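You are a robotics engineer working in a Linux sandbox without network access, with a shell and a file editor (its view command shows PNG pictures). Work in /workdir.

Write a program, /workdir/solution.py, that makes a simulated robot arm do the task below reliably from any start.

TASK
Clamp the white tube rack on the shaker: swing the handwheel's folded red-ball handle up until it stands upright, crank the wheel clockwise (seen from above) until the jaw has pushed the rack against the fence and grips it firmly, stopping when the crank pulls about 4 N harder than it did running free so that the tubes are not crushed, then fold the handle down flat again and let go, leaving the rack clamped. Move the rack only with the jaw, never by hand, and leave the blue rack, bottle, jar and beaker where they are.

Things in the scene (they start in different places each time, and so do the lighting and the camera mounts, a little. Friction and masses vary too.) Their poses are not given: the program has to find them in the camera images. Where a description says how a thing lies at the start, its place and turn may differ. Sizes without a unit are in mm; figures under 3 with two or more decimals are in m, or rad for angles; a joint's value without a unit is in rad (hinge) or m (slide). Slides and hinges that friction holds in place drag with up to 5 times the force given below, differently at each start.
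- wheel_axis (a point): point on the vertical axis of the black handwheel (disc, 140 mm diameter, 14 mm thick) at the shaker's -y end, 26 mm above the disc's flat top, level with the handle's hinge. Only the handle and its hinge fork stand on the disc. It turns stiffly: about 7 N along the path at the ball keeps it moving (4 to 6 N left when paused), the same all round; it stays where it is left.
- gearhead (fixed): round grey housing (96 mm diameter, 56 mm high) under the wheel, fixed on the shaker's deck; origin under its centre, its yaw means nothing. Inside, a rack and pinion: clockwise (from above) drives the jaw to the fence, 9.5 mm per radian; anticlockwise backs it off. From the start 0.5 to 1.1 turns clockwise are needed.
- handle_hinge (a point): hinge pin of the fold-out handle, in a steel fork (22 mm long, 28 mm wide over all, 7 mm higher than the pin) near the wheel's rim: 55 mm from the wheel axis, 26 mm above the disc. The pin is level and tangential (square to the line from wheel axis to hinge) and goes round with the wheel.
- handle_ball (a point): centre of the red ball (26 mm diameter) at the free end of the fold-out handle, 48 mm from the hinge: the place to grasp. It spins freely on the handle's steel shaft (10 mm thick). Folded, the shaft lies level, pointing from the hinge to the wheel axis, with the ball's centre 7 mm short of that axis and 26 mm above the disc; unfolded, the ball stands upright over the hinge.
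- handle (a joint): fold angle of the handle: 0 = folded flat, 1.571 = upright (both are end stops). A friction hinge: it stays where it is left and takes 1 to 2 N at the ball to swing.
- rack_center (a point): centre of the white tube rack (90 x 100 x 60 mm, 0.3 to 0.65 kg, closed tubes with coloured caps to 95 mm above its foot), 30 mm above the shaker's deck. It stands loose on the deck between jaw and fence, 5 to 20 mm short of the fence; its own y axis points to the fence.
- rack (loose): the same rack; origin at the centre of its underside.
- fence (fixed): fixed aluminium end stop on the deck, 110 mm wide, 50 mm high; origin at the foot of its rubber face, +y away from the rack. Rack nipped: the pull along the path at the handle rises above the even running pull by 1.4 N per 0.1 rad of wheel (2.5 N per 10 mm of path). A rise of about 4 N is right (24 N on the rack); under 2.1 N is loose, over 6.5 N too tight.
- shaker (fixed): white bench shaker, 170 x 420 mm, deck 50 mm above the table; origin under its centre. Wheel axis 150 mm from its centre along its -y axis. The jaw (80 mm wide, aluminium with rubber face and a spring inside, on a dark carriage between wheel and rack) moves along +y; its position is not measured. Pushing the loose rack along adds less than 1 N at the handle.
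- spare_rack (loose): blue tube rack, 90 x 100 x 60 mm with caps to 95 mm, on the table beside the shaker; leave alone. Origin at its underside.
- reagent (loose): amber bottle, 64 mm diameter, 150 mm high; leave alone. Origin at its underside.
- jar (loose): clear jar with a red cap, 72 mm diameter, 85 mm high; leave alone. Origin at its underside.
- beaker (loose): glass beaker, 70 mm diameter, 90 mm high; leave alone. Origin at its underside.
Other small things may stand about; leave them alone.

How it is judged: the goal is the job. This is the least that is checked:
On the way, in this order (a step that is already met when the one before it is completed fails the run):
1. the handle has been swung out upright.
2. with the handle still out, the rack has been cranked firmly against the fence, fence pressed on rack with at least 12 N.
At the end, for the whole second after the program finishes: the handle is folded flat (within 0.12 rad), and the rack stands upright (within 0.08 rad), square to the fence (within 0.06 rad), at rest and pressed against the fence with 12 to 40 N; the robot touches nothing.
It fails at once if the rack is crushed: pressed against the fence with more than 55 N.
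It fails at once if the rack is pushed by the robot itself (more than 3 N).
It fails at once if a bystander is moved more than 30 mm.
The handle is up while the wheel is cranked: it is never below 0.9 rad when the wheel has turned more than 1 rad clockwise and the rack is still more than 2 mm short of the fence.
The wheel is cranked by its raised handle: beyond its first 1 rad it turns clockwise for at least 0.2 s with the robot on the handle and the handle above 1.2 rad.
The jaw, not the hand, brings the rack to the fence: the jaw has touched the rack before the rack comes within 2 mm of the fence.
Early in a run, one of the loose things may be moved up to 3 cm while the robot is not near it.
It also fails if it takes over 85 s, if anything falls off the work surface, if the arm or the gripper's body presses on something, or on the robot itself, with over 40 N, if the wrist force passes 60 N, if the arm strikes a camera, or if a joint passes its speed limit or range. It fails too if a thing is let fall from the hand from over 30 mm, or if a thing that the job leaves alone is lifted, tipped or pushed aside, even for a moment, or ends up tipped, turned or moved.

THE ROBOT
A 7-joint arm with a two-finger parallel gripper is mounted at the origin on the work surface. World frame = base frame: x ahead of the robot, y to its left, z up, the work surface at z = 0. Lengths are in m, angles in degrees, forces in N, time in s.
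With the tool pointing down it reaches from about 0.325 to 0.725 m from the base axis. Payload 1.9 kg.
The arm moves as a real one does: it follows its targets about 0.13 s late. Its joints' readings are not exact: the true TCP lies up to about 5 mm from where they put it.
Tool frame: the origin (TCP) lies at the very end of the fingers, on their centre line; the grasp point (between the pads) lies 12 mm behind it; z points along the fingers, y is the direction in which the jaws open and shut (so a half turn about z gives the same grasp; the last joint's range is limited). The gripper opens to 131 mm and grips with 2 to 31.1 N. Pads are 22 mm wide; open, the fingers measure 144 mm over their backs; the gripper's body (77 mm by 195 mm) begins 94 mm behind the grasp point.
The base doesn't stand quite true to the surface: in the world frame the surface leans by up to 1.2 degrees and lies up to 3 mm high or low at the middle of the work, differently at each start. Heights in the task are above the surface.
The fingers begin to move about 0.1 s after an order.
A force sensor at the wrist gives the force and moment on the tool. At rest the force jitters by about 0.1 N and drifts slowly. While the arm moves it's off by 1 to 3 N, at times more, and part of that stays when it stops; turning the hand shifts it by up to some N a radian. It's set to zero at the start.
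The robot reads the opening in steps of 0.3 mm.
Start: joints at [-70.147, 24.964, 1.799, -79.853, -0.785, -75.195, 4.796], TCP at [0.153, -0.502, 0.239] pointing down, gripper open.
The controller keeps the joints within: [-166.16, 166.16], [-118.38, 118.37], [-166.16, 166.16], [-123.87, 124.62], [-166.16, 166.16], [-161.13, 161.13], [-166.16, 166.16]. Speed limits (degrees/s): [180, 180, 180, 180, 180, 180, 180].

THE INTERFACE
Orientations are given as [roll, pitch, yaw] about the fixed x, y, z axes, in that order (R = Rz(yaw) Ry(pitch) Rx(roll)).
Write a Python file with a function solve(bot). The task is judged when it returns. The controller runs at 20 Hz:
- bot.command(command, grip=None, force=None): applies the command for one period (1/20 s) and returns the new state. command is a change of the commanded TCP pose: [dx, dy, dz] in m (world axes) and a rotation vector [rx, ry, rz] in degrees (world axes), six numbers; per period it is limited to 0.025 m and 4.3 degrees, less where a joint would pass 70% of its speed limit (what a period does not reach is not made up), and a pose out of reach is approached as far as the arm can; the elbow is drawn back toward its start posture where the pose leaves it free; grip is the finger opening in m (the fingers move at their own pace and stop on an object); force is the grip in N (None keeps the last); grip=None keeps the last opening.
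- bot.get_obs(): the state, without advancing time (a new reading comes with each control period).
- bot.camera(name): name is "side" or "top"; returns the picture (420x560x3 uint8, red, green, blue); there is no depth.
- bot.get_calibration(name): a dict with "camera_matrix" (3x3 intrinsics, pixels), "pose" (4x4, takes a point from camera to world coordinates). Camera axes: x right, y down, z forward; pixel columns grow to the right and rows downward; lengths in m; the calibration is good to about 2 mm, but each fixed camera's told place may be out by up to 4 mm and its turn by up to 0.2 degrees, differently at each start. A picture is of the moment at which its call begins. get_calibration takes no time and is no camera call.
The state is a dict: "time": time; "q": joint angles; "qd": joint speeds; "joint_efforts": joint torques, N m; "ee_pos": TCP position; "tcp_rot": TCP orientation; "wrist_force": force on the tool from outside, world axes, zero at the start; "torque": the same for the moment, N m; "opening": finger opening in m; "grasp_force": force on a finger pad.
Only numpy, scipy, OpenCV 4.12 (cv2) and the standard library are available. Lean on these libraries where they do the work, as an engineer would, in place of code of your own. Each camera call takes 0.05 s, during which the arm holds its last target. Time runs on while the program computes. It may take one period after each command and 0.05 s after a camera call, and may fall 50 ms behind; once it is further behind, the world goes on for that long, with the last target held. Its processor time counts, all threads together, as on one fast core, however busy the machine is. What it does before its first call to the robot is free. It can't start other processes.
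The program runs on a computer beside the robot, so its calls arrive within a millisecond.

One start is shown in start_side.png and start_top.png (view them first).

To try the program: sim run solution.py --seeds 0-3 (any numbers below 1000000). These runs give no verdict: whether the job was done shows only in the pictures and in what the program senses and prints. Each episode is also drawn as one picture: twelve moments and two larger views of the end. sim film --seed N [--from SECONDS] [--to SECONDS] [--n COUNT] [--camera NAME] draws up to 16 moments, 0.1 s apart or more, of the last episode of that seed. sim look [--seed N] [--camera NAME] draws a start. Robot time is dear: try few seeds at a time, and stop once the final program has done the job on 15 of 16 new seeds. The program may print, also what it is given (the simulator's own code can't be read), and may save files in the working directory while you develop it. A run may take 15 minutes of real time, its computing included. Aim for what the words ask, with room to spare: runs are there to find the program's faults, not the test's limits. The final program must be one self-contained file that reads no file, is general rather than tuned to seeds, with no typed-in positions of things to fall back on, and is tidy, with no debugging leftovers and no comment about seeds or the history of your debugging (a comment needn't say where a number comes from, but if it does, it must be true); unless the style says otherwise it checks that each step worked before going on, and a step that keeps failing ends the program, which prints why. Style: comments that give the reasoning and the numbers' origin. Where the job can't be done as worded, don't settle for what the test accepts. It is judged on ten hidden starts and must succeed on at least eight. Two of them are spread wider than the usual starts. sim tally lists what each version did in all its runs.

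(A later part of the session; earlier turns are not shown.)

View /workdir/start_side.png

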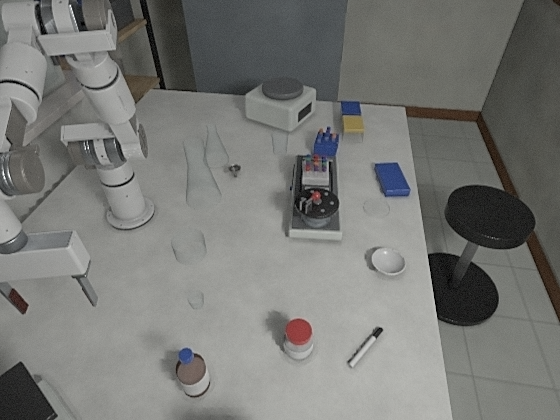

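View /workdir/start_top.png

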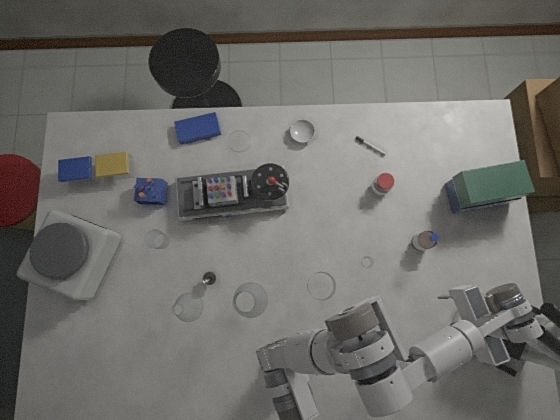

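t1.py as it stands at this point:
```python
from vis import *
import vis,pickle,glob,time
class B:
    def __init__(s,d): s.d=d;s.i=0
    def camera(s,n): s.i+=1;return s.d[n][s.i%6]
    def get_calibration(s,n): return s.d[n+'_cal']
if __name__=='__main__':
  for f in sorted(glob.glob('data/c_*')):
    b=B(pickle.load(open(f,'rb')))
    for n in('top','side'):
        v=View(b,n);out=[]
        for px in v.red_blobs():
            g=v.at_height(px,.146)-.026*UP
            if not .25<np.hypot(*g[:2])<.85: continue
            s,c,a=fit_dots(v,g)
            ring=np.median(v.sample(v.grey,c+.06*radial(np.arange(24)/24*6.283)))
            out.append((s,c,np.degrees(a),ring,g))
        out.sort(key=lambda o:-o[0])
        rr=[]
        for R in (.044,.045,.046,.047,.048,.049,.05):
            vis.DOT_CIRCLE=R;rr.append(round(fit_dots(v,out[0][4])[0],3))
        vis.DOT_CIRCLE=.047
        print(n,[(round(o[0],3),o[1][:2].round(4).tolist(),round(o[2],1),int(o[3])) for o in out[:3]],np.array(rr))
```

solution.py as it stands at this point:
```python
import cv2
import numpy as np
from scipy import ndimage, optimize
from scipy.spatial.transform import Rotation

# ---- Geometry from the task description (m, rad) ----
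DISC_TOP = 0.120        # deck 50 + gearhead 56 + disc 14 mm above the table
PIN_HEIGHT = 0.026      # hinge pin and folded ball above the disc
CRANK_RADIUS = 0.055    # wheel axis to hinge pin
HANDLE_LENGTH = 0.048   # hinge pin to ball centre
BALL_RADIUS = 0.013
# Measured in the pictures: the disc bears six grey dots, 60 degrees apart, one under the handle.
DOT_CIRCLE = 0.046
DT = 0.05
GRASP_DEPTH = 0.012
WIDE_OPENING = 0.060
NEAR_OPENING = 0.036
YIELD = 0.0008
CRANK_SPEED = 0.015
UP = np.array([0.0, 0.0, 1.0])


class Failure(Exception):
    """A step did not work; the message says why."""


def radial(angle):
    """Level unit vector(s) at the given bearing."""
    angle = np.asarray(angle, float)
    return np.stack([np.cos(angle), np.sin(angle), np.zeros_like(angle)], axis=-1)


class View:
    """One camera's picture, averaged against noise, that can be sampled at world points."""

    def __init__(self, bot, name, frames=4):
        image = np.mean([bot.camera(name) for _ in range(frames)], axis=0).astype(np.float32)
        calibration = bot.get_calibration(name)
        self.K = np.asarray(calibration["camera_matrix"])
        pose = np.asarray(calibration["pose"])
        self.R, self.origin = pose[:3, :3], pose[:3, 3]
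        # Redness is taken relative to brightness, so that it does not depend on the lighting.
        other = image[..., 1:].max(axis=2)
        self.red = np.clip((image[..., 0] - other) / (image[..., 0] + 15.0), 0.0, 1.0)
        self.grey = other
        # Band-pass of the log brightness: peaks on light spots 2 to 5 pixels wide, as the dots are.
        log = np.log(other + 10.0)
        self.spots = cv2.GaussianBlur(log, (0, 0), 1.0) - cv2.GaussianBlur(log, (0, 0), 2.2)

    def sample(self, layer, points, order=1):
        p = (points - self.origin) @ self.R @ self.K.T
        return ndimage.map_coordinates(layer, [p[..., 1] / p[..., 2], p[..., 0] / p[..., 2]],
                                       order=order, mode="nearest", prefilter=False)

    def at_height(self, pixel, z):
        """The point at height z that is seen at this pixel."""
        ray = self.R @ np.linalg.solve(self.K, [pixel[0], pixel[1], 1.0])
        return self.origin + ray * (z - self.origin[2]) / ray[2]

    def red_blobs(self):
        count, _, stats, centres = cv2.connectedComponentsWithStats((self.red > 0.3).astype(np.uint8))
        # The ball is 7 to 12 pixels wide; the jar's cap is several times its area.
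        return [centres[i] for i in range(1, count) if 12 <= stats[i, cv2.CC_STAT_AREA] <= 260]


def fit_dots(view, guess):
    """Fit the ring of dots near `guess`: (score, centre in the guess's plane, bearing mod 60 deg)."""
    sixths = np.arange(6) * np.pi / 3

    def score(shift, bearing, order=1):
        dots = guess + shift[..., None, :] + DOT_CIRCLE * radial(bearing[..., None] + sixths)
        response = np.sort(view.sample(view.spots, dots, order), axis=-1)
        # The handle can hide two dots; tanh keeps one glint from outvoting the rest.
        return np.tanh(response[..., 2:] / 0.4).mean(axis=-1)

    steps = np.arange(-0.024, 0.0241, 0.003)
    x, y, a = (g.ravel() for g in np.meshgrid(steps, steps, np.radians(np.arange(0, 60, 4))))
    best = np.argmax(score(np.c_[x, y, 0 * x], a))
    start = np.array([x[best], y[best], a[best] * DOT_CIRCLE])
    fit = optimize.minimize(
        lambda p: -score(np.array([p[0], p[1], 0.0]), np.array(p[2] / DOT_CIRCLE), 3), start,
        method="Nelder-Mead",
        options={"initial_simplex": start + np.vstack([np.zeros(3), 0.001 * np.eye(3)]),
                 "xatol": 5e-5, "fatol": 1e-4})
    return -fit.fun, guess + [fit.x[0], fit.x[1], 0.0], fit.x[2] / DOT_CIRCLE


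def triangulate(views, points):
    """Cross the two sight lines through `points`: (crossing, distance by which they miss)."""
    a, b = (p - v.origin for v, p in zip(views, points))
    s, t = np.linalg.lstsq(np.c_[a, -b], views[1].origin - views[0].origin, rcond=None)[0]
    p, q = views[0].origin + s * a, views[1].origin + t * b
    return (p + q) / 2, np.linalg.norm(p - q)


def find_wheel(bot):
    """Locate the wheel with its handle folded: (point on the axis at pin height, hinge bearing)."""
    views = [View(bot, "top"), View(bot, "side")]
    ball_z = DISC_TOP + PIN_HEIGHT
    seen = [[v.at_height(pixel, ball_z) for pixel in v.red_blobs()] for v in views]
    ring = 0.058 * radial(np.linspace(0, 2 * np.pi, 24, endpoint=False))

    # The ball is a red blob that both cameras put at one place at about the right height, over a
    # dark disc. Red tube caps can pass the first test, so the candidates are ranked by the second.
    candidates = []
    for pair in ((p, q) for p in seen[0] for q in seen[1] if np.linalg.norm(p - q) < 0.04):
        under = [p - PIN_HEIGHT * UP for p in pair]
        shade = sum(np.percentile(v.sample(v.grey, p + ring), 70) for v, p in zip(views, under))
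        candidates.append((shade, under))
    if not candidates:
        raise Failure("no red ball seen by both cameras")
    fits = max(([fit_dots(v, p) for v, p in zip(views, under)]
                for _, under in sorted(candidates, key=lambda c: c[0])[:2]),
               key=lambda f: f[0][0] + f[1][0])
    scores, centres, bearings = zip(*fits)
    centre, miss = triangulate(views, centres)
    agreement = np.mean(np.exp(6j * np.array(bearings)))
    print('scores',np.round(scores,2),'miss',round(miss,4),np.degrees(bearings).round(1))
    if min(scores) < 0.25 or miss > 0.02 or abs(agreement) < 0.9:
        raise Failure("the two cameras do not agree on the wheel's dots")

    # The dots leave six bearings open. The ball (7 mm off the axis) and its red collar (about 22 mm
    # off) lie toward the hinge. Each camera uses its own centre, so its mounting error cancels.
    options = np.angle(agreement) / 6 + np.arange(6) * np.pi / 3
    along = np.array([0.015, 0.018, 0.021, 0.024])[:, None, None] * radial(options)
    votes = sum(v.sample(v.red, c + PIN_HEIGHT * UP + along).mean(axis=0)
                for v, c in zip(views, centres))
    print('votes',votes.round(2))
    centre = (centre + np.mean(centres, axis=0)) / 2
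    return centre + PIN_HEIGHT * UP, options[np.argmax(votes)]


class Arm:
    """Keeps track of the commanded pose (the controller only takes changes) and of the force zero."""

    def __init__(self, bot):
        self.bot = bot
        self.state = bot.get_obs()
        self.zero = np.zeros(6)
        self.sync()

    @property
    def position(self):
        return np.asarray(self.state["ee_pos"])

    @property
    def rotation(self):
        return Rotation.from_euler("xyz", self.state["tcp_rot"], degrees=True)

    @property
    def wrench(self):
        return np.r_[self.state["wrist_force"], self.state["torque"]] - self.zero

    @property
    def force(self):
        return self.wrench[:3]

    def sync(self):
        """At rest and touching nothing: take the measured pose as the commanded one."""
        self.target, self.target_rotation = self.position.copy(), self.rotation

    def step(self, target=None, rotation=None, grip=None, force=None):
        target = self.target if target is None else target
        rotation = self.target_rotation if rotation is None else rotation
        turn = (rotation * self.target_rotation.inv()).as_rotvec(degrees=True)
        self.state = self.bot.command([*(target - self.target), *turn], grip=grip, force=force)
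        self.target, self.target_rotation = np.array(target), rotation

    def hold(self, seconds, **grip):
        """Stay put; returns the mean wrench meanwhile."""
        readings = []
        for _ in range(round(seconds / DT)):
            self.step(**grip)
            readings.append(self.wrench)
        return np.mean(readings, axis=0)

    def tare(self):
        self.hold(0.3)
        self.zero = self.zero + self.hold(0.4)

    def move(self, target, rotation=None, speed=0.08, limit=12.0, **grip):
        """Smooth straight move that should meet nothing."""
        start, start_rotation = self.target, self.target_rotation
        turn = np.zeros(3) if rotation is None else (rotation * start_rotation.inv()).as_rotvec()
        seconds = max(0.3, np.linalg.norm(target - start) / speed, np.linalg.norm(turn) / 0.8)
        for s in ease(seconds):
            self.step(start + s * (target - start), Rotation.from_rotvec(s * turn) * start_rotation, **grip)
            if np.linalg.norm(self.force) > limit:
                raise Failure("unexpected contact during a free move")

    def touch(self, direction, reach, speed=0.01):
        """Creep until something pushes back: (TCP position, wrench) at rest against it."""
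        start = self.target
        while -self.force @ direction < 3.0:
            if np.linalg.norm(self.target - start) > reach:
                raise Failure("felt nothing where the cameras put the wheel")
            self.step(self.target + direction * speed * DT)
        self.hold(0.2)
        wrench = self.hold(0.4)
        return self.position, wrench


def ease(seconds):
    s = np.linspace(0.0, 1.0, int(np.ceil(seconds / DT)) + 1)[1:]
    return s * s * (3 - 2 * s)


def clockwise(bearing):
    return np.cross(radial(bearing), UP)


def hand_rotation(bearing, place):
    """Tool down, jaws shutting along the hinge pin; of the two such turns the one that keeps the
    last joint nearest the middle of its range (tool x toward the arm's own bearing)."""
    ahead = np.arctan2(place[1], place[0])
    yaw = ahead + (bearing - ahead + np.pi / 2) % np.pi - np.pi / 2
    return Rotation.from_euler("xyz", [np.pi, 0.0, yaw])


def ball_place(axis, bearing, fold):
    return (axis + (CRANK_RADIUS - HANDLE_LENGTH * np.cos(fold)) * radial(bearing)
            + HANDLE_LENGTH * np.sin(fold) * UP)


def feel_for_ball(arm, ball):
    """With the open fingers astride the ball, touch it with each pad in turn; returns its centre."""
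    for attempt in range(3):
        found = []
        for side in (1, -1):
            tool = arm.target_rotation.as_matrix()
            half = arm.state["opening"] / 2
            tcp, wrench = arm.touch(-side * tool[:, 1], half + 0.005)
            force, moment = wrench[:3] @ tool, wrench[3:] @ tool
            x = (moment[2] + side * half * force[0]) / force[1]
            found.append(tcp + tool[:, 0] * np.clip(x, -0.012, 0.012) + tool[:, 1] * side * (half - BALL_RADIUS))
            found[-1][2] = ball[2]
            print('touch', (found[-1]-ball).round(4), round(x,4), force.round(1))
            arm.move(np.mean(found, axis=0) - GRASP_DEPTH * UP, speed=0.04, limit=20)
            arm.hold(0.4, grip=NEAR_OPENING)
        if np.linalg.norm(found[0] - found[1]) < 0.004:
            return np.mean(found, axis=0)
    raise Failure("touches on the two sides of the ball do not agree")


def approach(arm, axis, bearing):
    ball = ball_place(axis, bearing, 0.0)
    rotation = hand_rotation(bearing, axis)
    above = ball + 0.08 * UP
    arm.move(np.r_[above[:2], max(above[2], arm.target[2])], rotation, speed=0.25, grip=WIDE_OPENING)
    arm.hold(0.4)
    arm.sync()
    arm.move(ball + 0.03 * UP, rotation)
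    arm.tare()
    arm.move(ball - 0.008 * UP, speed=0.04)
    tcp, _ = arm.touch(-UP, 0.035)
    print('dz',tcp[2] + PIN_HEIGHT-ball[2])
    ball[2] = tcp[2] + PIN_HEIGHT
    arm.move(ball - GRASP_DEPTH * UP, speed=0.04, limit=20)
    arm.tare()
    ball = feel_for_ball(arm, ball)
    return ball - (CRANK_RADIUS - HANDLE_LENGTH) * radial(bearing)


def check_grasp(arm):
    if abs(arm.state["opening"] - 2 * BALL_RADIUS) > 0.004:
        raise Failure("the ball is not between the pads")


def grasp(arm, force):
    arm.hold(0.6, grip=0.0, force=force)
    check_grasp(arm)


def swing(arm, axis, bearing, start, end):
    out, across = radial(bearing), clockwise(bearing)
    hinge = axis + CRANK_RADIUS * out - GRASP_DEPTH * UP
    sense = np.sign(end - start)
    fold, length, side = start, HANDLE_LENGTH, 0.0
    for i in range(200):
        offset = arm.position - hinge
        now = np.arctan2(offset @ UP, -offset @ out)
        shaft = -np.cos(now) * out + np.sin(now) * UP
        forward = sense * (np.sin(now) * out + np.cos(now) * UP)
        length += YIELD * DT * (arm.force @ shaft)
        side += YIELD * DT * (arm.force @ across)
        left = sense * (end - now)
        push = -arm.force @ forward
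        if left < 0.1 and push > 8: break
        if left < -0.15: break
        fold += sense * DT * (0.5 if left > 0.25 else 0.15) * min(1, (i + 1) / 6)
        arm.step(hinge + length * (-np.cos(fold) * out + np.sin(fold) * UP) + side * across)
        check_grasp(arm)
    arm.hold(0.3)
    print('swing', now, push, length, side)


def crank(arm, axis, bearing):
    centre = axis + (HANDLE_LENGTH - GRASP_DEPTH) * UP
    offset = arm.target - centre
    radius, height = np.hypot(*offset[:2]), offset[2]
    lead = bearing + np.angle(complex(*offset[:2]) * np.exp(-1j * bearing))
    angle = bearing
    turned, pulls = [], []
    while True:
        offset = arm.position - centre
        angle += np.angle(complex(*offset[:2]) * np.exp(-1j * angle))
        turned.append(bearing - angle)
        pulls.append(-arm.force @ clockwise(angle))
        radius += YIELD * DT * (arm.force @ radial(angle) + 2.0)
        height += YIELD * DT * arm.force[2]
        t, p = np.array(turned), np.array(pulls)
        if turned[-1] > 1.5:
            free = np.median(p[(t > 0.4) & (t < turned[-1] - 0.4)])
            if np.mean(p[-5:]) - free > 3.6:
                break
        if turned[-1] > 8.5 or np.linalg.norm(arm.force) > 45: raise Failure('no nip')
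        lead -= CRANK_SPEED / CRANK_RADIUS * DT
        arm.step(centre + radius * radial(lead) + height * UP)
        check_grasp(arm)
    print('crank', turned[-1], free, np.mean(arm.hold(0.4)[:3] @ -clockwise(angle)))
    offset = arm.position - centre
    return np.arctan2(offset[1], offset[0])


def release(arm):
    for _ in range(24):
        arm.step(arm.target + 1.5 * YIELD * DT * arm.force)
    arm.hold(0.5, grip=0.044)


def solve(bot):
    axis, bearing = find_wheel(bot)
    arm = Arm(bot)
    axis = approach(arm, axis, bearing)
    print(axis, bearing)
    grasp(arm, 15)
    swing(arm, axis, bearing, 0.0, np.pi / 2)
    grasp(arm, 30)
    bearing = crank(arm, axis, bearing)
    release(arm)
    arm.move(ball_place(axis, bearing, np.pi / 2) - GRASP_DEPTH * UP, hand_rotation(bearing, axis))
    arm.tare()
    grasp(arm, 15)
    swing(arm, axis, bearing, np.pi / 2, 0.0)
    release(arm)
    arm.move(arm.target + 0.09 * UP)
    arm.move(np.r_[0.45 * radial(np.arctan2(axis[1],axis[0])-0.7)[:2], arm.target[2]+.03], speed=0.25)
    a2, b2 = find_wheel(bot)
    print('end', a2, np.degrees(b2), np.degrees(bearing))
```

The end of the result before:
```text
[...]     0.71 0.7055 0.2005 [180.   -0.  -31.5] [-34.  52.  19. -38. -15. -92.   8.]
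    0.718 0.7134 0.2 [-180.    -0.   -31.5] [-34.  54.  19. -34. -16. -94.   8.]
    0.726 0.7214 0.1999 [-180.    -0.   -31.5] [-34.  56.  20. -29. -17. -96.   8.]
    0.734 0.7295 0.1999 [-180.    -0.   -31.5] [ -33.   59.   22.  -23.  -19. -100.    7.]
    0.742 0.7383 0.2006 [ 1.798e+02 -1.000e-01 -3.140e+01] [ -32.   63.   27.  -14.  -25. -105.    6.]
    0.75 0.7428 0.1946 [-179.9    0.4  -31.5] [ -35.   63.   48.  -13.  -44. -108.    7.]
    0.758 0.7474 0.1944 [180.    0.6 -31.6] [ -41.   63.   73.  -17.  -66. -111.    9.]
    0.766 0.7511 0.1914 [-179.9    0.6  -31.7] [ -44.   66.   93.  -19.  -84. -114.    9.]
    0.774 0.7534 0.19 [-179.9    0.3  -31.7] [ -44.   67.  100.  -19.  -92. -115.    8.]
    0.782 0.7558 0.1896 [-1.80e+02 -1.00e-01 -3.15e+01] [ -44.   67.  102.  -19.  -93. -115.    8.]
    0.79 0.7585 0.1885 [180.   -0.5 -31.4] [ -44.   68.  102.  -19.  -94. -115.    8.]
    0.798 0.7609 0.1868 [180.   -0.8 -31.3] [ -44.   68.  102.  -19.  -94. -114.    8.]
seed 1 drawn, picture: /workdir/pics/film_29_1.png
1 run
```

```bash
cd /workdir; cat > t3.py <<'E'
from t1 import *
import itertools
S=[]
for f in sorted(glob.glob('data/c_*')):
    b=B(pickle.load(open(f,'rb')))
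    import io,contextlib
    with contextlib.redirect_stdout(io.StringIO()): c,a=find_wheel(b)
    vs=[View(b,n) for n in('top','side')]
    S.append((vs,[fit_dots(v,c-.026*UP)[1]+.026*UP for v in vs],a))
def proj(v,P):
    p=(P-v.origin)@v.R@v.K.T;return p[:2]/p[2],v.K[0,0]/p[2]
def match(v,c,a,fold,sph):
    u,_=proj(v,c);x0,y0=np.round(u).astype(int)
    ys,xs=np.mgrid[y0-40:y0+28,x0-34:x0+35];red=v.red[ys,xs];m=0
    for L,r in sph:
        q,s=proj(v,c+(.055-L*np.cos(fold))*radial(a)+L*np.sin(fold)*UP)
        m=np.maximum(m,np.clip(.5+(r*s-np.hypot(xs-q[0],ys-q[1]))/2,0,1))
    return (m*(red-.2)).sum()/s**2*1e6, (m*red).sum()/np.linalg.norm(m)
for L,r in itertools.product((.03,.033,.036),(.007,.008,.009,.01)):
    print(L,r,np.mean([match(v,c,a,0,[(.048,.013),(L,r)])[1] for vs,cs,a in S for v,c in zip(vs,cs)]).round(4))
sph=[(.048,.013),(.033,.009)]
folds=np.arange(-.2,1.6,.04)
for vs,cs,a in S:
    M=np.array([[sum(match(v,c,a+k*np.pi/3,f,sph)[1] for v,c in zip(vs,cs)) for f in folds] for k in range(6)])
    print((M[:,5:].max(1)/M.max()).round(2),folds[M[0].argmax()].round(2),M.max().round(2))
E
python3 t3.py
```

```text
0.03 0.007 3.1808
0.03 0.008 3.2012
0.03 0.009 3.2197
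0.03 0.01 3.236
0.033 0.007 3.188
0.033 0.008 3.2162
0.033 0.009 3.2462
0.033 0.01 3.2758
0.036 0.007 3.1521
0.036 0.008 3.1888
0.036 0.009 3.2283
0.036 0.01 3.2684
[1.   0.76 0.51 0.48 0.65 0.87] -0.04 6.65
[1.   0.86 0.56 0.44 0.51 0.74] 0.0 7.53
[1.   0.73 0.5  0.47 0.56 0.77] 0.04 7.9
[1.   0.77 0.48 0.35 0.44 0.77] 0.04 7.19
[1.   0.84 0.65 0.55 0.54 0.73] 0.08 6.03
[1.   0.83 0.72 0.62 0.61 0.84] 0.0 6.57
[1.   0.78 0.65 0.69 0.67 0.8 ] -0.04 6.05
[1.   0.81 0.55 0.44 0.56 0.86] 0.0 6.98
[1.   0.84 0.63 0.49 0.51 0.81] 0.08 5.74
[1.   0.77 0.56 0.45 0.47 0.74] 0.04 6.4
[1.   0.71 0.51 0.53 0.59 0.76] 0.0 5.81
[1.   0.82 0.66 0.51 0.55 0.77] 0.0 5.38
[1.   0.79 0.51 0.42 0.54 0.83] 0.0 8.07
[1.   0.83 0.72 0.6  0.57 0.77] 0.04 6.0
[1.   0.92 0.58 0.47 0.57 0.83] -0.04 6.25
[1.   0.88 0.6  0.48 0.55 0.81] 0.0 6.59
[1.   0.88 0.56 0.43 0.5  0.75] 0.0 6.39
[1.   0.78 0.52 0.46 0.62 0.88] 0.0 6.49
[1.   0.74 0.6  0.6  0.59 0.76] 0.0 6.44
[1.   0.72 0.48 0.48 0.68 0.83] 0.0 6.64
[1.   0.72 0.59 0.54 0.55 0.78] 0.04 5.77
[1.   0.84 0.7  0.58 0.56 0.78] 0.16 6.38
[1.   0.78 0.52 0.45 0.61 0.91] 0.0 6.22
[1.   0.73 0.47 0.37 0.47 0.79] 0.04 6.75
```

```bash
cd /workdir; sed -i '/^for L,r in/,$d' t3.py; sed -i 's#)/2,0,1))#)/W,0,1))#' t3.py; cat >> t3.py <<'E'
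for W,rb,L,r in [(2,.013,.033,.009),(3,.014,.032,.011),(4,.014,.032,.011),(3,.013,.03,.010),(3,.015,.032,.012),(3,.014,.03,.009)]:
    sph=[(.048,rb),(L,r)];E=[];Fo=[];sc=[]
    da=np.radians(np.arange(-40,41,2));folds=np.arange(-.3,.4,.02)
    for vs,cs,a in S:
        f=lambda a,fo:sum(match(v,c,a,fo,sph)[1] for v,c in zip(vs,cs))
        E.append(np.degrees(da[np.argmax([f(a+d,0) for d in da])]));Fo.append(folds[np.argmax([f(a,x) for x in folds])]);sc.append(f(a,0))
    print(W,rb,L,r,np.mean(sc).round(3),np.round(E).astype(int),(np.array(Fo)*100).round().astype(int),sep=' ')
vs,cs,a=S[21]
out=[]
for v,c in zip(vs,cs):
    u,_=proj(v,c);out+=[cv2.resize(cv2.getRectSubPix(l,(50,50),tuple(u)),None,fx=8,fy=8,interpolation=0) for l in (v.red*400,v.grey)]
cv2.imwrite('z.png',np.hstack(out))
E
python3 t3.py
```

View /workdir/z.png

```text
2 0.013 0.033 0.009 6.492 [  8  -6  -2   2  14 -20  -6  -2   8   8  -4  -6   0 -12  18 -14  16  -6
  -6  -2  -8  16 -10  -4] [-2  0  6  4  8  0 -2  0  8  6  0  2  2  2 -4  0 -2 -2 -2  0  2 14 -2  2]
3 0.014 0.032 0.011 6.864 [  2   2   0   0  10 -10   0  -2   0   2   2  -4   0  -2  14  -2   0   2
  -2  -2  -4   6   0  -4] [ 0  0  6  4 10  0 -4  0  8  6  0  0  0  0  0  0  0  0  0 -2  0 14  0  2]
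4 0.014 0.032 0.011 6.967 [ 2  0  0  0  6 -4  0 -4  2  0  2 -4  2 -2 16 -2  2  2 -2  0 -2  6 -2 -4] [-2 -2  4  2  8  0 -4 -2  8  6  0  0  0  0  0  0  0  0 -2 -2  2 12  0  2]
3 0.013 0.03 0.01 6.642 [  4   0   0  -2   8 -14   2  -2   0   2   0  -6   0  -6  20  -8  -2   4
  -4   0  -4   6  -4  -4] [-2 -2  6  2 10  0 -6 -2  6  8 -2  0  0 -2 -2  0  0  0 -2 -2  0 14 -2  2]
3 0.015 0.032 0.012 6.964 [ 2  2  0  0  6 -4 -2 -4  2  2  2 -4  0 -2 14 -2  2  2 -2  0 -2  6  0 -4] [ 0 -2  4  4  8  2 -4  0  8  6  0  0  0  2  0  0  0  0  0 -2  2 14  0  2]
3 0.014 0.03 0.009 6.778 [  0   0  -2  -2  12 -12  -2   2  -2   4   0  -4   2  -4  20 -12   2   0
  -2  -2  -4  10  -2  -6] [ 0  0  4  4  8  2 -2  0  8  6  2  0  2  2  0  2  0  0  0  0  2 12  0  2]
[ WARN:0@16.845] global loadsave.cpp:1063 imwrite_ Unsupported depth image for selected encoder is fallbacked to CV_8U.
```

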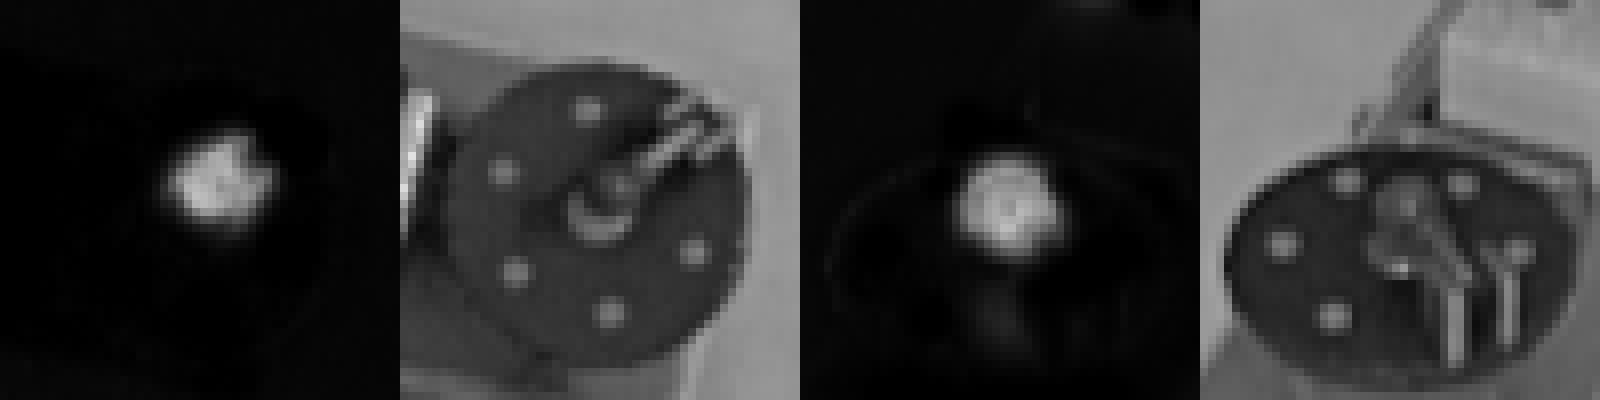

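```bash
cd /workdir; cat > solution.py <<'E'
"""Clamp the tube rack on the shaker by cranking the handwheel with its fold-out handle.

The cameras find the wheel to within about 10 mm, which is too coarse for a 26 mm ball between
22 mm pads, so the fingers then feel for the disc and the ball. The handle is swung and the wheel is
cranked along their known circles, with the arm giving way to any force across the path. The nip is
recognised from the rise of the pull over the running pull measured earlier in the same turn.

Lengths are in m, angles in rad, forces in N. A "bearing" is a direction about the vertical.
"""
import cv2
import numpy as np
from scipy import ndimage, optimize
from scipy.spatial.transform import Rotation

# ---- From the task description ----
DT = 0.05               # control period
DISC_TOP = 0.120        # deck 50 + gearhead 56 + disc 14 mm above the table
PIN_HEIGHT = 0.026      # hinge pin and folded ball above the disc
CRANK_RADIUS = 0.055    # wheel axis to hinge pin
HANDLE_LENGTH = 0.048   # hinge pin to ball centre
BALL_RADIUS = 0.013
FLAT, UPRIGHT = 0.0, np.pi / 2
GRASP_DEPTH = 0.012     # grasp point behind the TCP
PAD_HALF_WIDTH = 0.011

# ---- Measured in the pictures ----
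DOT_CIRCLE = 0.046      # the disc bears six grey dots, 60 degrees apart, one of them under the handle
# The red outline of the handle as spheres (distance from the hinge, radius): the ball, a little
# swollen by colour blur, and the red collar where the shaft enters it.
RED_SPHERES = ((HANDLE_LENGTH, 0.014), (0.032, 0.011))

# ---- Chosen ----
WIDE_OPENING = 0.060    # 17 mm on each side of the ball, for the cameras' and the arm's errors
NEAR_OPENING = 0.036    # 5 mm on each side, once the ball has been felt
LOOSE_OPENING = 0.046   # room to turn the hand about the ball and for the arm to spring back
SWING_GRIP = 18.0       # moderate: the ball has to twist between the pads as the handle swings
CRANK_GRIP = 30.0       # near the maximum: half the time the pull goes through pad friction
CRANK_SPEED = 0.018     # m/s; slow enough that the force reading is steady to about 0.3 N
# The pull goes on rising by about 0.8 N while it is averaged and the arm comes to rest,
# so stopping at 3.4 N gives the 4 N asked for.
NIP_RISE = 3.4
# Giving way, m/s per N along x, y, z. The arm is about 2 N/mm stiff sideways and 5 N/mm vertically,
# so a force dies away at about 3/s, which is stable with the arm's 0.13 s lag.
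YIELD = np.array([0.0012, 0.0012, 0.0006])
TRIES = 3

UP = np.array([0.0, 0.0, 1.0])


class Failure(Exception):
    """A step did not work; the message says why."""


def radial(bearing):
    """Level unit vector(s) with the given bearing."""
    bearing = np.asarray(bearing, float)
    return np.stack([np.cos(bearing), np.sin(bearing), np.zeros_like(bearing)], axis=-1)


def wrap(angle, period=2 * np.pi):
    return (angle + period / 2) % period - period / 2


def shaft(bearing, fold):
    """Unit vector from the hinge to the ball."""
    return -np.cos(fold) * radial(bearing) + np.sin(fold) * UP


# ------------------------------------------------------------------------------------ vision

class View:
    """One camera's picture, averaged against noise, that can be sampled at world points."""

    def __init__(self, bot, name):
        image = np.mean([bot.camera(name) for _ in range(4)], axis=0).astype(np.float32)
        calibration = bot.get_calibration(name)
        self.K = np.asarray(calibration["camera_matrix"])
        pose = np.asarray(calibration["pose"])
        self.R, self.origin = pose[:3, :3], pose[:3, 3]
        self.grey = image[..., 1:].max(axis=2)
        # Redness is taken relative to brightness, so that it does not depend on the lighting.
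        self.red = np.clip((image[..., 0] - self.grey) / (image[..., 0] + 15.0), 0.0, 1.0)
        # Band-pass of the log brightness: peaks on light spots a few pixels wide, as the dots are.
        log = np.log(self.grey + 10.0)
        self.spots = cv2.GaussianBlur(log, (0, 0), 1.0) - cv2.GaussianBlur(log, (0, 0), 2.2)

    def project(self, points):
        """(column, row, pixels per metre) at the given world points."""
        p = (points - self.origin) @ self.R @ self.K.T
        return p[..., 0] / p[..., 2], p[..., 1] / p[..., 2], self.K[0, 0] / p[..., 2]

    def sample(self, layer, points, order=1):
        column, row, _ = self.project(points)
        return ndimage.map_coordinates(layer, [row, column], order=order, mode="nearest", prefilter=False)

    def red_blobs(self, height):
        """Where the ball-sized red blobs would be if they were at this height."""
        _, _, stats, centres = cv2.connectedComponentsWithStats((self.red > 0.3).astype(np.uint8))
        area = stats[:, cv2.CC_STAT_AREA]
        pixels = centres[(area >= 12) & (area <= 260)]  # the ball is 7 to 12 pixels across
        rays = np.c_[pixels, np.ones(len(pixels))] @ np.linalg.inv(self.K).T @ self.R.T
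        return self.origin + rays * (height - self.origin[2]) / rays[:, 2:]

    def fit_dots(self, guess):
        """Fit the ring of dots near `guess`: (score up to 1, centre, bearing modulo 60 degrees)."""
        def score(x, y, bearing, order):
            centre = guess + np.stack([x, y, np.zeros_like(x)], axis=-1)
            dots = centre[..., None, :] + DOT_CIRCLE * radial(bearing[..., None] + np.arange(6) * np.pi / 3)
            response = np.sort(self.sample(self.spots, dots, order), axis=-1)
            # The handle can hide two dots; tanh keeps one glint from outvoting the rest.
            return np.tanh(response[..., 2:] / 0.4).mean(axis=-1)

        # Steps of under a pixel, out to twice the red blob's distance from the axis.
        steps = np.arange(-0.024, 0.0241, 0.003)
        x, y, a = (g.ravel() for g in np.meshgrid(steps, steps, np.radians(np.arange(0, 60, 4))))
        best = np.argmax(score(x, y, a, 1))
        start = np.array([x[best], y[best], a[best] * DOT_CIRCLE])
        fit = optimize.minimize(
            lambda p: -score(p[0], p[1], np.asarray(p[2] / DOT_CIRCLE), 3), start, method="Nelder-Mead",
            options={"initial_simplex": start + 0.001 * np.eye(4, 3), "xatol": 5e-5, "fatol": 1e-4})
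        return -fit.fun, guess + [fit.x[0], fit.x[1], 0.0], fit.x[2] / DOT_CIRCLE

    def match_handle(self, disc, bearing, fold):
        """How well the red in the picture fills the handle's outline in this position."""
        hinge = disc + PIN_HEIGHT * UP + CRANK_RADIUS * radial(bearing)
        spheres = [(self.project(hinge + d * shaft(bearing, fold)), r) for d, r in RED_SPHERES]
        column, row, _ = spheres[0][0]
        rows, columns = np.mgrid[-15:16, -15:16] + np.round([row, column])[:, None, None]
        outline = np.max([np.clip(0.5 + (r * scale - np.hypot(columns - u, rows - v)) / 4, 0, 1)
                          for (u, v, scale), r in spheres], axis=0)
        red = ndimage.map_coordinates(self.red, [rows, columns], order=0)
        return (outline * red).sum() / np.linalg.norm(outline)


def search_disc(views):
    """The disc's centre as each camera sees it, found from the folded ball that lies over it."""
    ring = 0.058 * radial(np.linspace(0, 2 * np.pi, 24, endpoint=False))
    top, side = (v.red_blobs(DISC_TOP + PIN_HEIGHT) - PIN_HEIGHT * UP for v in views)
    # Both cameras must put the blob in one place. Red tube caps can pass that test too,
    # so the pairs with the darkest surroundings are tried and the dots decide.
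    pairs = [(p, q) for p in top for q in side if np.linalg.norm(p - q) < 0.04]
    if not pairs:
        raise Failure("no red ball is seen by both cameras")
    pairs.sort(key=lambda pair: sum(np.percentile(v.sample(v.grey, p + ring), 70) for v, p in zip(views, pair)))
    fits = [[v.fit_dots(p) for v, p in zip(views, pair)] for pair in pairs[:2]]
    return [centre for _, centre, _ in max(fits, key=lambda f: f[0][0] + f[1][0])]


class Wheel:
    """What is known of the wheel, and how far the job has got."""

    def __init__(self):
        self.seen_at = None     # disc centre according to each camera
        self.axis = None        # point on the axis at pin height, in the arm's own readings once felt
        self.bearing = None     # of the hinge, seen from the axis
        self.fold = FLAT
        self.felt = False
        self.cranked = 0.0      # clockwise turn so far
        self.free_pulls = []    # samples of the pull while running free
        self.nipped = False

    @property
    def ball(self):
        return self.axis + CRANK_RADIUS * radial(self.bearing) + HANDLE_LENGTH * shaft(self.bearing, self.fold)

    def look(self, bot):
        """Read the wheel's bearing and the handle's fold from both cameras (arm out of the way)."""
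        views = [View(bot, "top"), View(bot, "side")]
        first = self.seen_at is None
        guesses = search_disc(views) if first else self.seen_at
        scores, centres, bearings = zip(*(v.fit_dots(g) for v, g in zip(views, guesses)))
        # True fits score 0.4 to 0.85 and agree within 3 degrees; 0.85 here allows about 10.
        agreement = np.mean(np.exp(6j * np.array(bearings)))
        if min(scores) < 0.2 or abs(agreement) < 0.85 or np.linalg.norm(centres[0] - centres[1]) > 0.03:
            raise Failure("the two cameras do not agree on the wheel's dots")
        # The dots give the bearing finely but leave six choices, which the red outline settles.
        # Each camera works from its own disc centre, so its mounting error cancels.
        choices = [(np.angle(agreement) / 6 + k * np.pi / 3, fold) for k in range(6)
                   for fold in ([FLAT] if first else np.linspace(FLAT, UPRIGHT, 21))]
        self.bearing, self.fold = max(
            choices, key=lambda c: sum(v.match_handle(disc, *c) for v, disc in zip(views, centres)))
        if first:
            self.seen_at = centres
            # The known height is better than a triangulated one. The top camera counts double:
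            # it looks nearly straight down, so the table's lean hardly shifts its answer.
            self.axis = np.average(centres, axis=0, weights=(2, 1)) + PIN_HEIGHT * UP


# ------------------------------------------------------------------------------------ arm

class Arm:
    """Keeps track of the commanded pose (the controller only takes changes) and of the force zero."""

    def __init__(self, bot):
        self.bot = bot
        self.state = bot.get_obs()
        self.zero = np.zeros(6)
        self.sync()
        self.home = self.target, self.target_rotation

    @property
    def position(self):
        return np.array(self.state["ee_pos"])

    @property
    def wrench(self):
        return np.r_[self.state["wrist_force"], self.state["torque"]] - self.zero

    @property
    def force(self):
        return self.wrench[:3]

    def sync(self):
        """At rest and touching nothing: take the measured pose as the commanded one."""
        self.target = self.position
        self.target_rotation = Rotation.from_euler("xyz", self.state["tcp_rot"], degrees=True)

    def step(self, target=None, rotation=None, grip=None, force=None):
        target = self.target if target is None else target
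        rotation = self.target_rotation if rotation is None else rotation
        turn = (rotation * self.target_rotation.inv()).as_rotvec(degrees=True)
        self.state = self.bot.command([*(target - self.target), *turn], grip=grip, force=force)
        self.target, self.target_rotation = target, rotation

    def hold(self, seconds, **fingers):
        """Stay put; returns the mean wrench meanwhile."""
        readings = []
        for _ in range(round(seconds / DT)):
            self.step(**fingers)
            readings.append(self.wrench)
        return np.mean(readings, axis=0)

    def tare(self):
        """Turning the hand shifts the force reading by some N, so zero it before each contact."""
        self.hold(0.25)
        self.zero = self.zero + self.hold(0.35)

    def move(self, target, rotation=None, speed=0.08, limit=15.0, **fingers):
        """Smooth straight move, given up if the force passes `limit`."""
        start, start_rotation = self.target, self.target_rotation
        turn = np.zeros(3) if rotation is None else (rotation * start_rotation.inv()).as_rotvec()
        # Turning at a mean 0.8 rad/s peaks at 3.4 degrees a period, inside the controller's 4.3.
        seconds = max(0.3, np.linalg.norm(target - start) / speed, np.linalg.norm(turn) / 0.8)
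        for t in np.linspace(0.0, 1.0, int(np.ceil(seconds / DT)) + 1)[1:]:
            s = t * t * (3 - 2 * t)
            self.step(start + s * (target - start), Rotation.from_rotvec(s * turn) * start_rotation, **fingers)
            if np.linalg.norm(self.force) > limit:
                raise Failure("unexpected contact during a free move")

    def touch(self, direction, reach):
        """Creep on until something pushes back; returns (TCP position, wrench) at rest against it."""
        start = self.target
        while -self.force @ direction < 3.0:  # ten times the noise; the lag takes it to about 6 N
            if np.linalg.norm(self.target - start) > reach:
                raise Failure("felt nothing where the cameras put the wheel")
            self.step(self.target + 0.01 * DT * direction)
        self.hold(0.2)
        wrench = self.hold(0.4)
        return self.position, wrench

    def give_way(self, direction, push=0.0):
        """One period's shift along a unit direction toward pushing with `push` that way."""
        return (YIELD @ direction ** 2) * DT * (self.force @ direction + push) * direction

    def check_grasp(self):
        if abs(self.state["opening"] - 2 * BALL_RADIUS) > 0.004:
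            raise Failure("the ball is not between the pads")

    def follow_circle(self, centre, normal, speed, outward_push=0.0):
        """Carry the ball round `normal` (right-handed) at `speed(angle turned)` m/s, giving way along
        the radius and the normal. Yields (angle turned, pull along the path) every period.

        Under load the arm trails its target by up to 20 mm, so all directions are taken at the
        measured position, while the target itself is simply swung round the centre.
        """
        turned, previous = 0.0, None
        while True:
            offset = self.position - centre
            offset -= (offset @ normal) * normal
            radius = np.linalg.norm(offset)
            out = offset / radius
            if previous is not None:
                turned += np.arcsin(np.cross(previous, out) @ normal)
            previous = out
            self.check_grasp()
            if np.linalg.norm(self.force) > 45.0:  # the wrist's limit is 60 N
                raise Failure("the handle is blocked")
            yield turned, -self.force @ np.cross(normal, out)
            advance = Rotation.from_rotvec(normal * speed(turned) * DT / radius)
            self.step(centre + advance.apply(self.target - centre)
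                      + self.give_way(out, outward_push) + self.give_way(normal))

    def relax(self, push):
        """Let the load die down to the force `push`, so that nothing jumps when the fingers open."""
        for _ in range(round(1.2 / DT)):
            self.step(self.target + YIELD * DT * (self.force + push))

    def park(self):
        """Open, rise clear and go back to the start pose, from where the wheel is in full view."""
        position, rotation = self.home
        self.hold(0.4, grip=LOOSE_OPENING)
        # The start height clears the tallest thing (bottle, 150 mm) and the upright ball (207 mm).
        # A looser force limit, because this may begin in contact after a failed step.
        self.move(np.r_[self.target[:2], max(position[2], self.target[2])], speed=0.1, limit=40.0)
        self.move(position, rotation, speed=0.25)


# ------------------------------------------------------------------------------------ steps

def hand_rotation(arm, wheel):
    """Tool down with the jaws shutting along the hinge pin, so the ball can twist between the pads."""
    ahead = np.arctan2(wheel.axis[1], wheel.axis[0])
    # Of the two such turns take the nearer, unless it is over 110 degrees from the arm's own
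    # bearing: the last joint goes to 166.
    now = arm.target_rotation.as_euler("xyz")[2]
    yaw = now + wrap(wheel.bearing - now, np.pi)
    if abs(wrap(yaw - ahead)) > np.radians(110):
        yaw += np.pi
    # Pointing straight down the arm is fully stretched at 0.74 m. For a far wheel, lean the hand so
    # that the wrist (some 0.3 m behind the TCP) keeps about 35 mm in hand on the crank's far side.
    lean = np.clip((np.hypot(*wheel.axis[:2]) - 0.65) / 0.3, 0.0, 0.3)
    return Rotation.from_rotvec(lean * np.cross(radial(ahead), UP)) * Rotation.from_euler("xyz", [np.pi, 0, yaw])


def grasp_position(ball, rotation):
    return ball + GRASP_DEPTH * rotation.apply(UP)


def come_over(arm, wheel, opening):
    """From the start pose to just above the ball, with the force zeroed."""
    rotation = hand_rotation(arm, wheel)
    arm.move(np.r_[wheel.ball[:2], arm.home[0][2]], rotation, speed=0.25, grip=opening)
    arm.hold(0.4)
    arm.sync()
    arm.move(wheel.ball + 0.03 * UP, rotation)
    arm.tare()


def feel_for_wheel(arm, wheel):
    """Correct the wheel's place by touch. Ends with the open fingers astride the ball."""
    come_over(arm, wheel, WIDE_OPENING)
    rotation = arm.target_rotation
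    tool = rotation.as_matrix()
    ball = wheel.ball

    # Height: put the fingertips on the disc. A leaning hand meets it with its lowest corner.
    arm.move(ball - 0.005 * UP, speed=0.04)
    tcp, _ = arm.touch(-UP, 0.04)
    disc = tcp[2] - abs(tool[2, 0]) * PAD_HALF_WIDTH - abs(tool[2, 1]) * (WIDE_OPENING / 2 + 0.005)
    if abs(disc - DISC_TOP) > 0.018:  # table lean and arm error together stay well under this
        raise Failure("the fingers came down on something other than the disc")
    ball[2] = disc + PIN_HEIGHT + HANDLE_LENGTH * np.sin(wheel.fold)
    arm.move(grasp_position(ball, rotation), speed=0.04, limit=25.0)
    arm.tare()

    # Level position: lean each pad on the ball in turn. The pad's place gives the position along
    # the jaws; the moment about the tool axis, Mz = x Fy - y Fx, gives x, the position across them.
    for _ in range(TRIES):
        found = []
        for side in (1, -1):
            half = arm.state["opening"] / 2
            tcp, wrench = arm.touch(-side * tool[:, 1], half + 0.005)
            force, moment = wrench[:3] @ tool, wrench[3:] @ tool
            x = np.clip((moment[2] + side * half * force[0]) / force[1], -PAD_HALF_WIDTH, PAD_HALF_WIDTH)
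            point = tcp + tool @ [x, side * (half - BALL_RADIUS), 0.0]
            found.append(point + tool[:, 2] * (ball[2] - point[2]) / tool[2, 2])
            arm.move(grasp_position(np.mean(found, axis=0), rotation), speed=0.04, limit=25.0)
            arm.hold(0.3, grip=NEAR_OPENING)
        # The fingers' flex alone sets the two answers about 2 mm apart.
        if np.linalg.norm(found[0] - found[1]) < 0.005:
            wheel.axis = wheel.axis + np.mean(found, axis=0) - wheel.ball
            wheel.felt = True
            return
    raise Failure("the touches on the two sides of the ball do not agree")


def take_ball(arm, wheel):
    """Line the open fingers up with the hinge pin and close them on the ball."""
    if np.linalg.norm(arm.target - wheel.ball) > 0.05:
        come_over(arm, wheel, LOOSE_OPENING)
    rotation = hand_rotation(arm, wheel)
    arm.move(grasp_position(wheel.ball, rotation), rotation, speed=0.04)
    arm.tare()
    # Close weakly and give way along the jaws: the hand centres itself instead of nudging the
    # wheel, which a clamped rack's spring makes easy to turn back.
    for _ in range(round(0.8 / DT)):
        arm.step(arm.target + arm.give_way(rotation.apply([0, 1, 0])), grip=0.0, force=3.0)
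    arm.hold(0.2, force=SWING_GRIP)
    arm.check_grasp()


def swing_handle(arm, wheel, goal):
    """Swing the grasped handle to FLAT or UPRIGHT, until its end stop is felt."""
    hinge = arm.position - HANDLE_LENGTH * shaft(wheel.bearing, wheel.fold)
    normal = np.cross(UP, radial(wheel.bearing)) * (1 if goal == UPRIGHT else -1)
    span = abs(goal - wheel.fold)
    drags = []
    # The hinge's drag (up to 10 N, plus the pads' twist) is measured on the way, and the stop is a
    # rise over it. The ball creeps in the twisting pads, so the stop comes up to 0.3 rad late.
    path = arm.follow_circle(hinge, normal, lambda turned: 0.025 if turned < span - 0.2 else 0.01)
    for period, (turned, pull) in enumerate(path):
        if 0.2 < turned < span - 0.15:
            drags.append(pull)
        if turned > span - 0.1 and pull > (np.median(drags) if drags else 10.0) + 3.5:
            wheel.fold = goal
            return
        if turned > span + 0.3 or period * DT > 12.0:
            raise Failure("the handle's end stop was not felt")


def crank_until_nipped(arm, wheel):
    """Crank clockwise by the upright handle until the pull has risen by 4 N, then let go."""
    # The hand keeps its orientation (the ball spins on its shaft), so the force zero holds good and
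    # the TCP runs on a copy of the ball's circle, wherever in the pads the ball sits.
    # A light outward push keeps the handle on its stop.
    arm.hold(0.1, force=CRANK_GRIP)
    outward_push = 3.0
    arm.relax(outward_push * radial(wheel.bearing))
    centre = arm.position - CRANK_RADIUS * radial(wheel.bearing)
    start_bearing, start_cranked = wheel.bearing, wheel.cranked
    angles, pulls, filed = [], [], 0
    for turned, pull in arm.follow_circle(centre, -UP, lambda _: CRANK_SPEED, outward_push):
        wheel.bearing, wheel.cranked = start_bearing - turned, start_cranked + turned
        if wheel.cranked > 3 * np.pi:  # 1.1 turns at most should be needed
            raise Failure("no nip after one and a half turns")
        angles.append(turned)
        pulls.append(pull)
        # The running pull leaves out the start-up and the last 0.4 rad, which may be the nip itself.
        while angles[filed] < turned - 0.4:
            if angles[filed] > 0.2:
                wheel.free_pulls.append(pulls[filed])
            filed += 1
        if len(wheel.free_pulls) < 10:
            continue
        free = np.median(wheel.free_pulls)
        rise = np.mean(pulls[-5:]) - free
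        # The jaw's spring gives 1.4 N per 0.1 rad, so a true nip was already showing 0.1 rad ago;
        # a jolt or a jam was not.
        earlier = np.flatnonzero(np.array(angles) < turned - 0.1)[-5:]
        if rise > NIP_RISE and len(earlier) and np.mean(np.take(pulls, earlier)) - free > 0.7:
            break
        if rise > 6.5:  # too tight, by the task's figure
            raise Failure("the wheel has jammed")
    rise = -arm.hold(0.3)[:3] @ np.cross(radial(wheel.bearing), UP) - free
    print(f"Nipped after {wheel.cranked:.2f} rad: running pull {free:.1f} N, rise {rise:.1f} N.")
    # Keep a little forward pull while unloading, so that the wheel is not dragged back.
    arm.relax(2.0 * np.cross(radial(wheel.bearing), UP))
    offset = arm.position - centre
    wheel.bearing = np.arctan2(offset[1], offset[0])
    wheel.nipped = True
    arm.hold(0.3, grip=LOOSE_OPENING)


def do_remaining_steps(bot, arm, wheel):
    """Look, then carry the job on from wherever it stands to its checked end."""
    wheel.look(bot)
    if not wheel.felt:
        feel_for_wheel(arm, wheel)
    if not wheel.nipped:
        take_ball(arm, wheel)
        swing_handle(arm, wheel, UPRIGHT)
        crank_until_nipped(arm, wheel)
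    take_ball(arm, wheel)
    swing_handle(arm, wheel, FLAT)
    arm.relax(-2.0 * UP)  # still pressing lightly on the stop, so that unloading does not lift it
    arm.park()

    nipped_at = wheel.bearing
    wheel.look(bot)
    # Losing 0.14 rad would take the 4 N rise down to the loose limit of 2.1 N.
    if wrap(wheel.bearing - nipped_at) > 0.14:
        wheel.nipped = False
        raise Failure("the wheel has slipped back")
    # The end stop was the fine check; the cameras read the fold only to about 0.15 rad.
    if wheel.fold > 0.25:
        raise Failure("the handle is not lying flat")


def solve(bot):
    arm, wheel = Arm(bot), Wheel()
    for attempt in range(1, TRIES + 1):
        try:
            if attempt > 1:
                arm.park()
            do_remaining_steps(bot, arm, wheel)
            print("Done: the rack is clamped and the handle is folded.")
            return
        except Failure as failure:
            print(f"Try {attempt} of {TRIES} failed: {failure}.")
    arm.hold(0.4, grip=LOOSE_OPENING)
    print("Giving up.")
E
python3 - <<'E'
s=open('wrap.txt').read()
s=s.replace("""if n in('feel_for_ball','approach','grasp','swing','crank','release','solve','regrasp'):
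                tag=n;loc={a:np.array(v) for a,v in f.f_locals.items() if a in('axis','bearing','angle','now','centre')};break""",
"""if n in('feel_for_wheel','take_ball','swing_handle','crank_until_nipped','do_remaining_steps'):
                w=f.f_locals['wheel'];tag=n.split('_')[0];loc=dict(axis=w.axis.copy(),bearing=w.bearing);break""")
s+='''
_look=Wheel.look
def _l(s,bot):
    b0=s.bearing;_look(s,bot)
    print('look axis',s.axis.round(4),'r %.3f'%np.hypot(*s.axis[:2]),'bearing %.1f fold %.2f'%(np.degrees(s.bearing),s.fold),'' if b0 is None else 'diff %.3f'%wrap(s.bearing-b0))
Wheel.look=_l
_feel=feel_for_wheel
def _f(a,w):
    x=w.axis.copy();_feel(a,w);print('felt',((w.axis-x)*1e3).round(1))
feel_for_wheel=_f
_fc=Arm.follow_circle
def _c(s,*a):
    H=[]
    try:
        for x in _fc(s,*a): H.append(x);yield x
    finally:
        H=np.array(H);print('circle end %.2f median %.1f last %.1f'%(H[-1,0],np.median(H[:,1]),H[-1,1]))
Arm.follow_circle=_c
'''
open('wrap.txt','w').write(s)
E
cat > t4.py <<'E'
from t1 import B
import pickle,glob,numpy as np,solution as S,time
for f in sorted(glob.glob('data/c_*')):
    b=B(pickle.load(open(f,'rb')));w=S.Wheel();t=time.process_time();w.look(b);a=w.bearing;t1=time.process_time();w.look(b)
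    print(w.axis.round(3),round(np.degrees(a),1),round(np.degrees(w.bearing),1),round(w.fold,2),round(t1-t,2),round(time.process_time()-t1,2))
E
python3 t4.py; cat solution.py wrap.txt > dev.py; sim run dev.py --seeds 20-23
```

```text
[ 0.612 -0.07   0.146] 34.3 34.3 0.0 0.12 0.15
[ 0.63  -0.22   0.146] 164.7 164.7 0.0 0.13 0.16
[ 0.621 -0.258  0.146] 229.0 229.0 0.08 0.15 0.14
[ 0.523 -0.139  0.146] -2.3 -2.3 0.0 0.11 0.16
[ 0.44  -0.014  0.146] 300.0 300.0 0.08 0.14 0.14
[ 0.641 -0.104  0.146] 115.7 115.8 0.0 0.09 0.13
[ 0.6   -0.074  0.146] 97.3 97.3 0.0 0.1 0.15
[ 0.566 -0.164  0.146] 10.2 10.2 0.0 0.1 0.15
[0.448 0.064 0.146] -27.3 -27.3 0.08 0.11 0.17
[ 0.534 -0.116  0.146] 321.3 321.2 0.0 0.1 0.15
[ 0.541 -0.222  0.146] 87.4 87.4 0.0 0.1 0.16
[ 0.624 -0.047  0.146] 142.3 142.3 0.0 0.1 0.15
[ 0.591 -0.246  0.146] 14.1 14.2 0.0 0.12 0.15
[ 0.548 -0.104  0.146] 123.6 123.6 0.0 0.1 0.15
[ 0.564 -0.091  0.146] 191.2 191.2 0.0 0.09 0.14
[ 0.556 -0.069  0.146] 167.1 167.1 0.0 0.1 0.15
[ 0.481 -0.115  0.146] 178.0 178.0 0.0 0.1 0.15
[ 0.572 -0.06   0.146] 28.7 28.6 0.0 0.1 0.14
[ 0.501 -0.24   0.146] 110.1 110.1 0.0 0.1 0.15
[ 0.569 -0.14   0.146] 57.1 57.2 0.0 0.09 0.13
[ 0.674 -0.065  0.146] 110.1 110.1 0.0 0.09 0.13
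[0.513 0.022 0.146] 307.6 307.6 0.16 0.09 0.13
[ 0.45  -0.084  0.146] 36.7 36.7 0.0 0.1 0.16
[ 0.521 -0.263  0.146] 10.5 10.5 0.0 0.1 0.16
seed 20: ran (47.68 s, 0.18 s of it while the program computed)
  peaks (forces smoothed over 0.04 s; joint_speed as a share of its limit): {'wrist_N': 12.02, 'joint_speed': 0.38}
  printed:
    look axis [ 0.5014 -0.2396  0.146 ] r 0.556 bearing 110.0 fold 0.00 
    felt [-0.4  4.4  5.5]
    circle end 1.64 median 4.0 last 7.6
    circle end 3.66 median 7.5 last 11.3
    Nipped after 3.66 rad: running pull 7.4 N, rise 4.3 N.
    circle end 1.62 median 3.4 last 7.9
    look axis [ 0.5009 -0.2352  0.1515] r 0.553 bearing 259.8 fold 0.08 diff 0.018
    Done: the rack is clamped and the handle is folded.
    data/r_17992163585188.pkl
seed 21: ran (55.77 s, 0.12 s of it while the program computed)
  peaks (forces smoothed over 0.04 s; joint_speed as a share of its limit): {'wrist_N': 12.45, 'joint_speed': 0.43}
  printed:
    look axis [ 0.5694 -0.1401  0.146 ] r 0.586 bearing 57.2 fold 0.00 
    felt [ 2.  -1.6  3.9]
    circle end 1.64 median 3.8 last 7.4
    circle end 6.07 median 7.5 last 11.6
    Nipped after 6.07 rad: running pull 7.5 N, rise 4.0 N.
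    circle end 1.59 median 3.5 last 7.2
    look axis [ 0.5714 -0.1417  0.1499] r 0.589 bearing 68.5 fold 0.00 diff 0.004
    Done: the rack is clamped and the handle is folded.
    data/r_17992163691434.pkl
seed 22: ran (61.25 s, 0.1 s of it while the program computed)
  peaks (forces smoothed over 0.04 s; joint_speed as a share of its limit): {'wrist_N': 12.41, 'joint_speed': 0.24}
  printed:
    look axis [ 0.6736 -0.0651  0.146 ] r 0.677 bearing 110.1 fold 0.00 
    felt [ 3.   1.3 -0.3]
    circle end 1.62 median 2.9 last 6.6
    circle end 6.11 median 7.5 last 11.6
    Nipped after 6.11 rad: running pull 7.5 N, rise 4.4 N.
    circle end 1.60 median 2.6 last 6.8
    look axis [ 0.6766 -0.0638  0.1457] r 0.680 bearing 119.4 fold 0.00 diff 0.010
    Done: the rack is clamped and the handle is folded.
    data/r_17992163768398.pkl
seed 23: ran (55.68 s, 0.08 s of it while the program computed)
  peaks (forces smoothed over 0.04 s; joint_speed as a share of its limit): {'wrist_N': 11.74, 'joint_speed': 0.32}
  printed:
    look axis [0.5131 0.0224 0.146 ] r 0.514 bearing 307.7 fold 0.00 
    felt [4.  1.8 4.4]
    circle end 1.60 median 3.0 last 6.6
    circle end 5.71 median 7.5 last 11.0
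    Nipped after 5.71 rad: running pull 7.5 N, rise 4.0 N.
    circle end 1.61 median 2.7 last 7.2
    look axis [0.5172 0.0242 0.1504] r 0.518 bearing -20.0 fold 0.00 diff 0.016
    Done: the rack is clamped and the handle is folded.
    data/r_17992163791115.pkl
seed 20 drawn, picture: /workdir/pics/film_33_20.png
seed 21 drawn, picture: /workdir/pics/film_33_21.png
seed 22 drawn, picture: /workdir/pics/film_33_22.png
seed 23 drawn, picture: /workdir/pics/film_33_23.png
4 run
```

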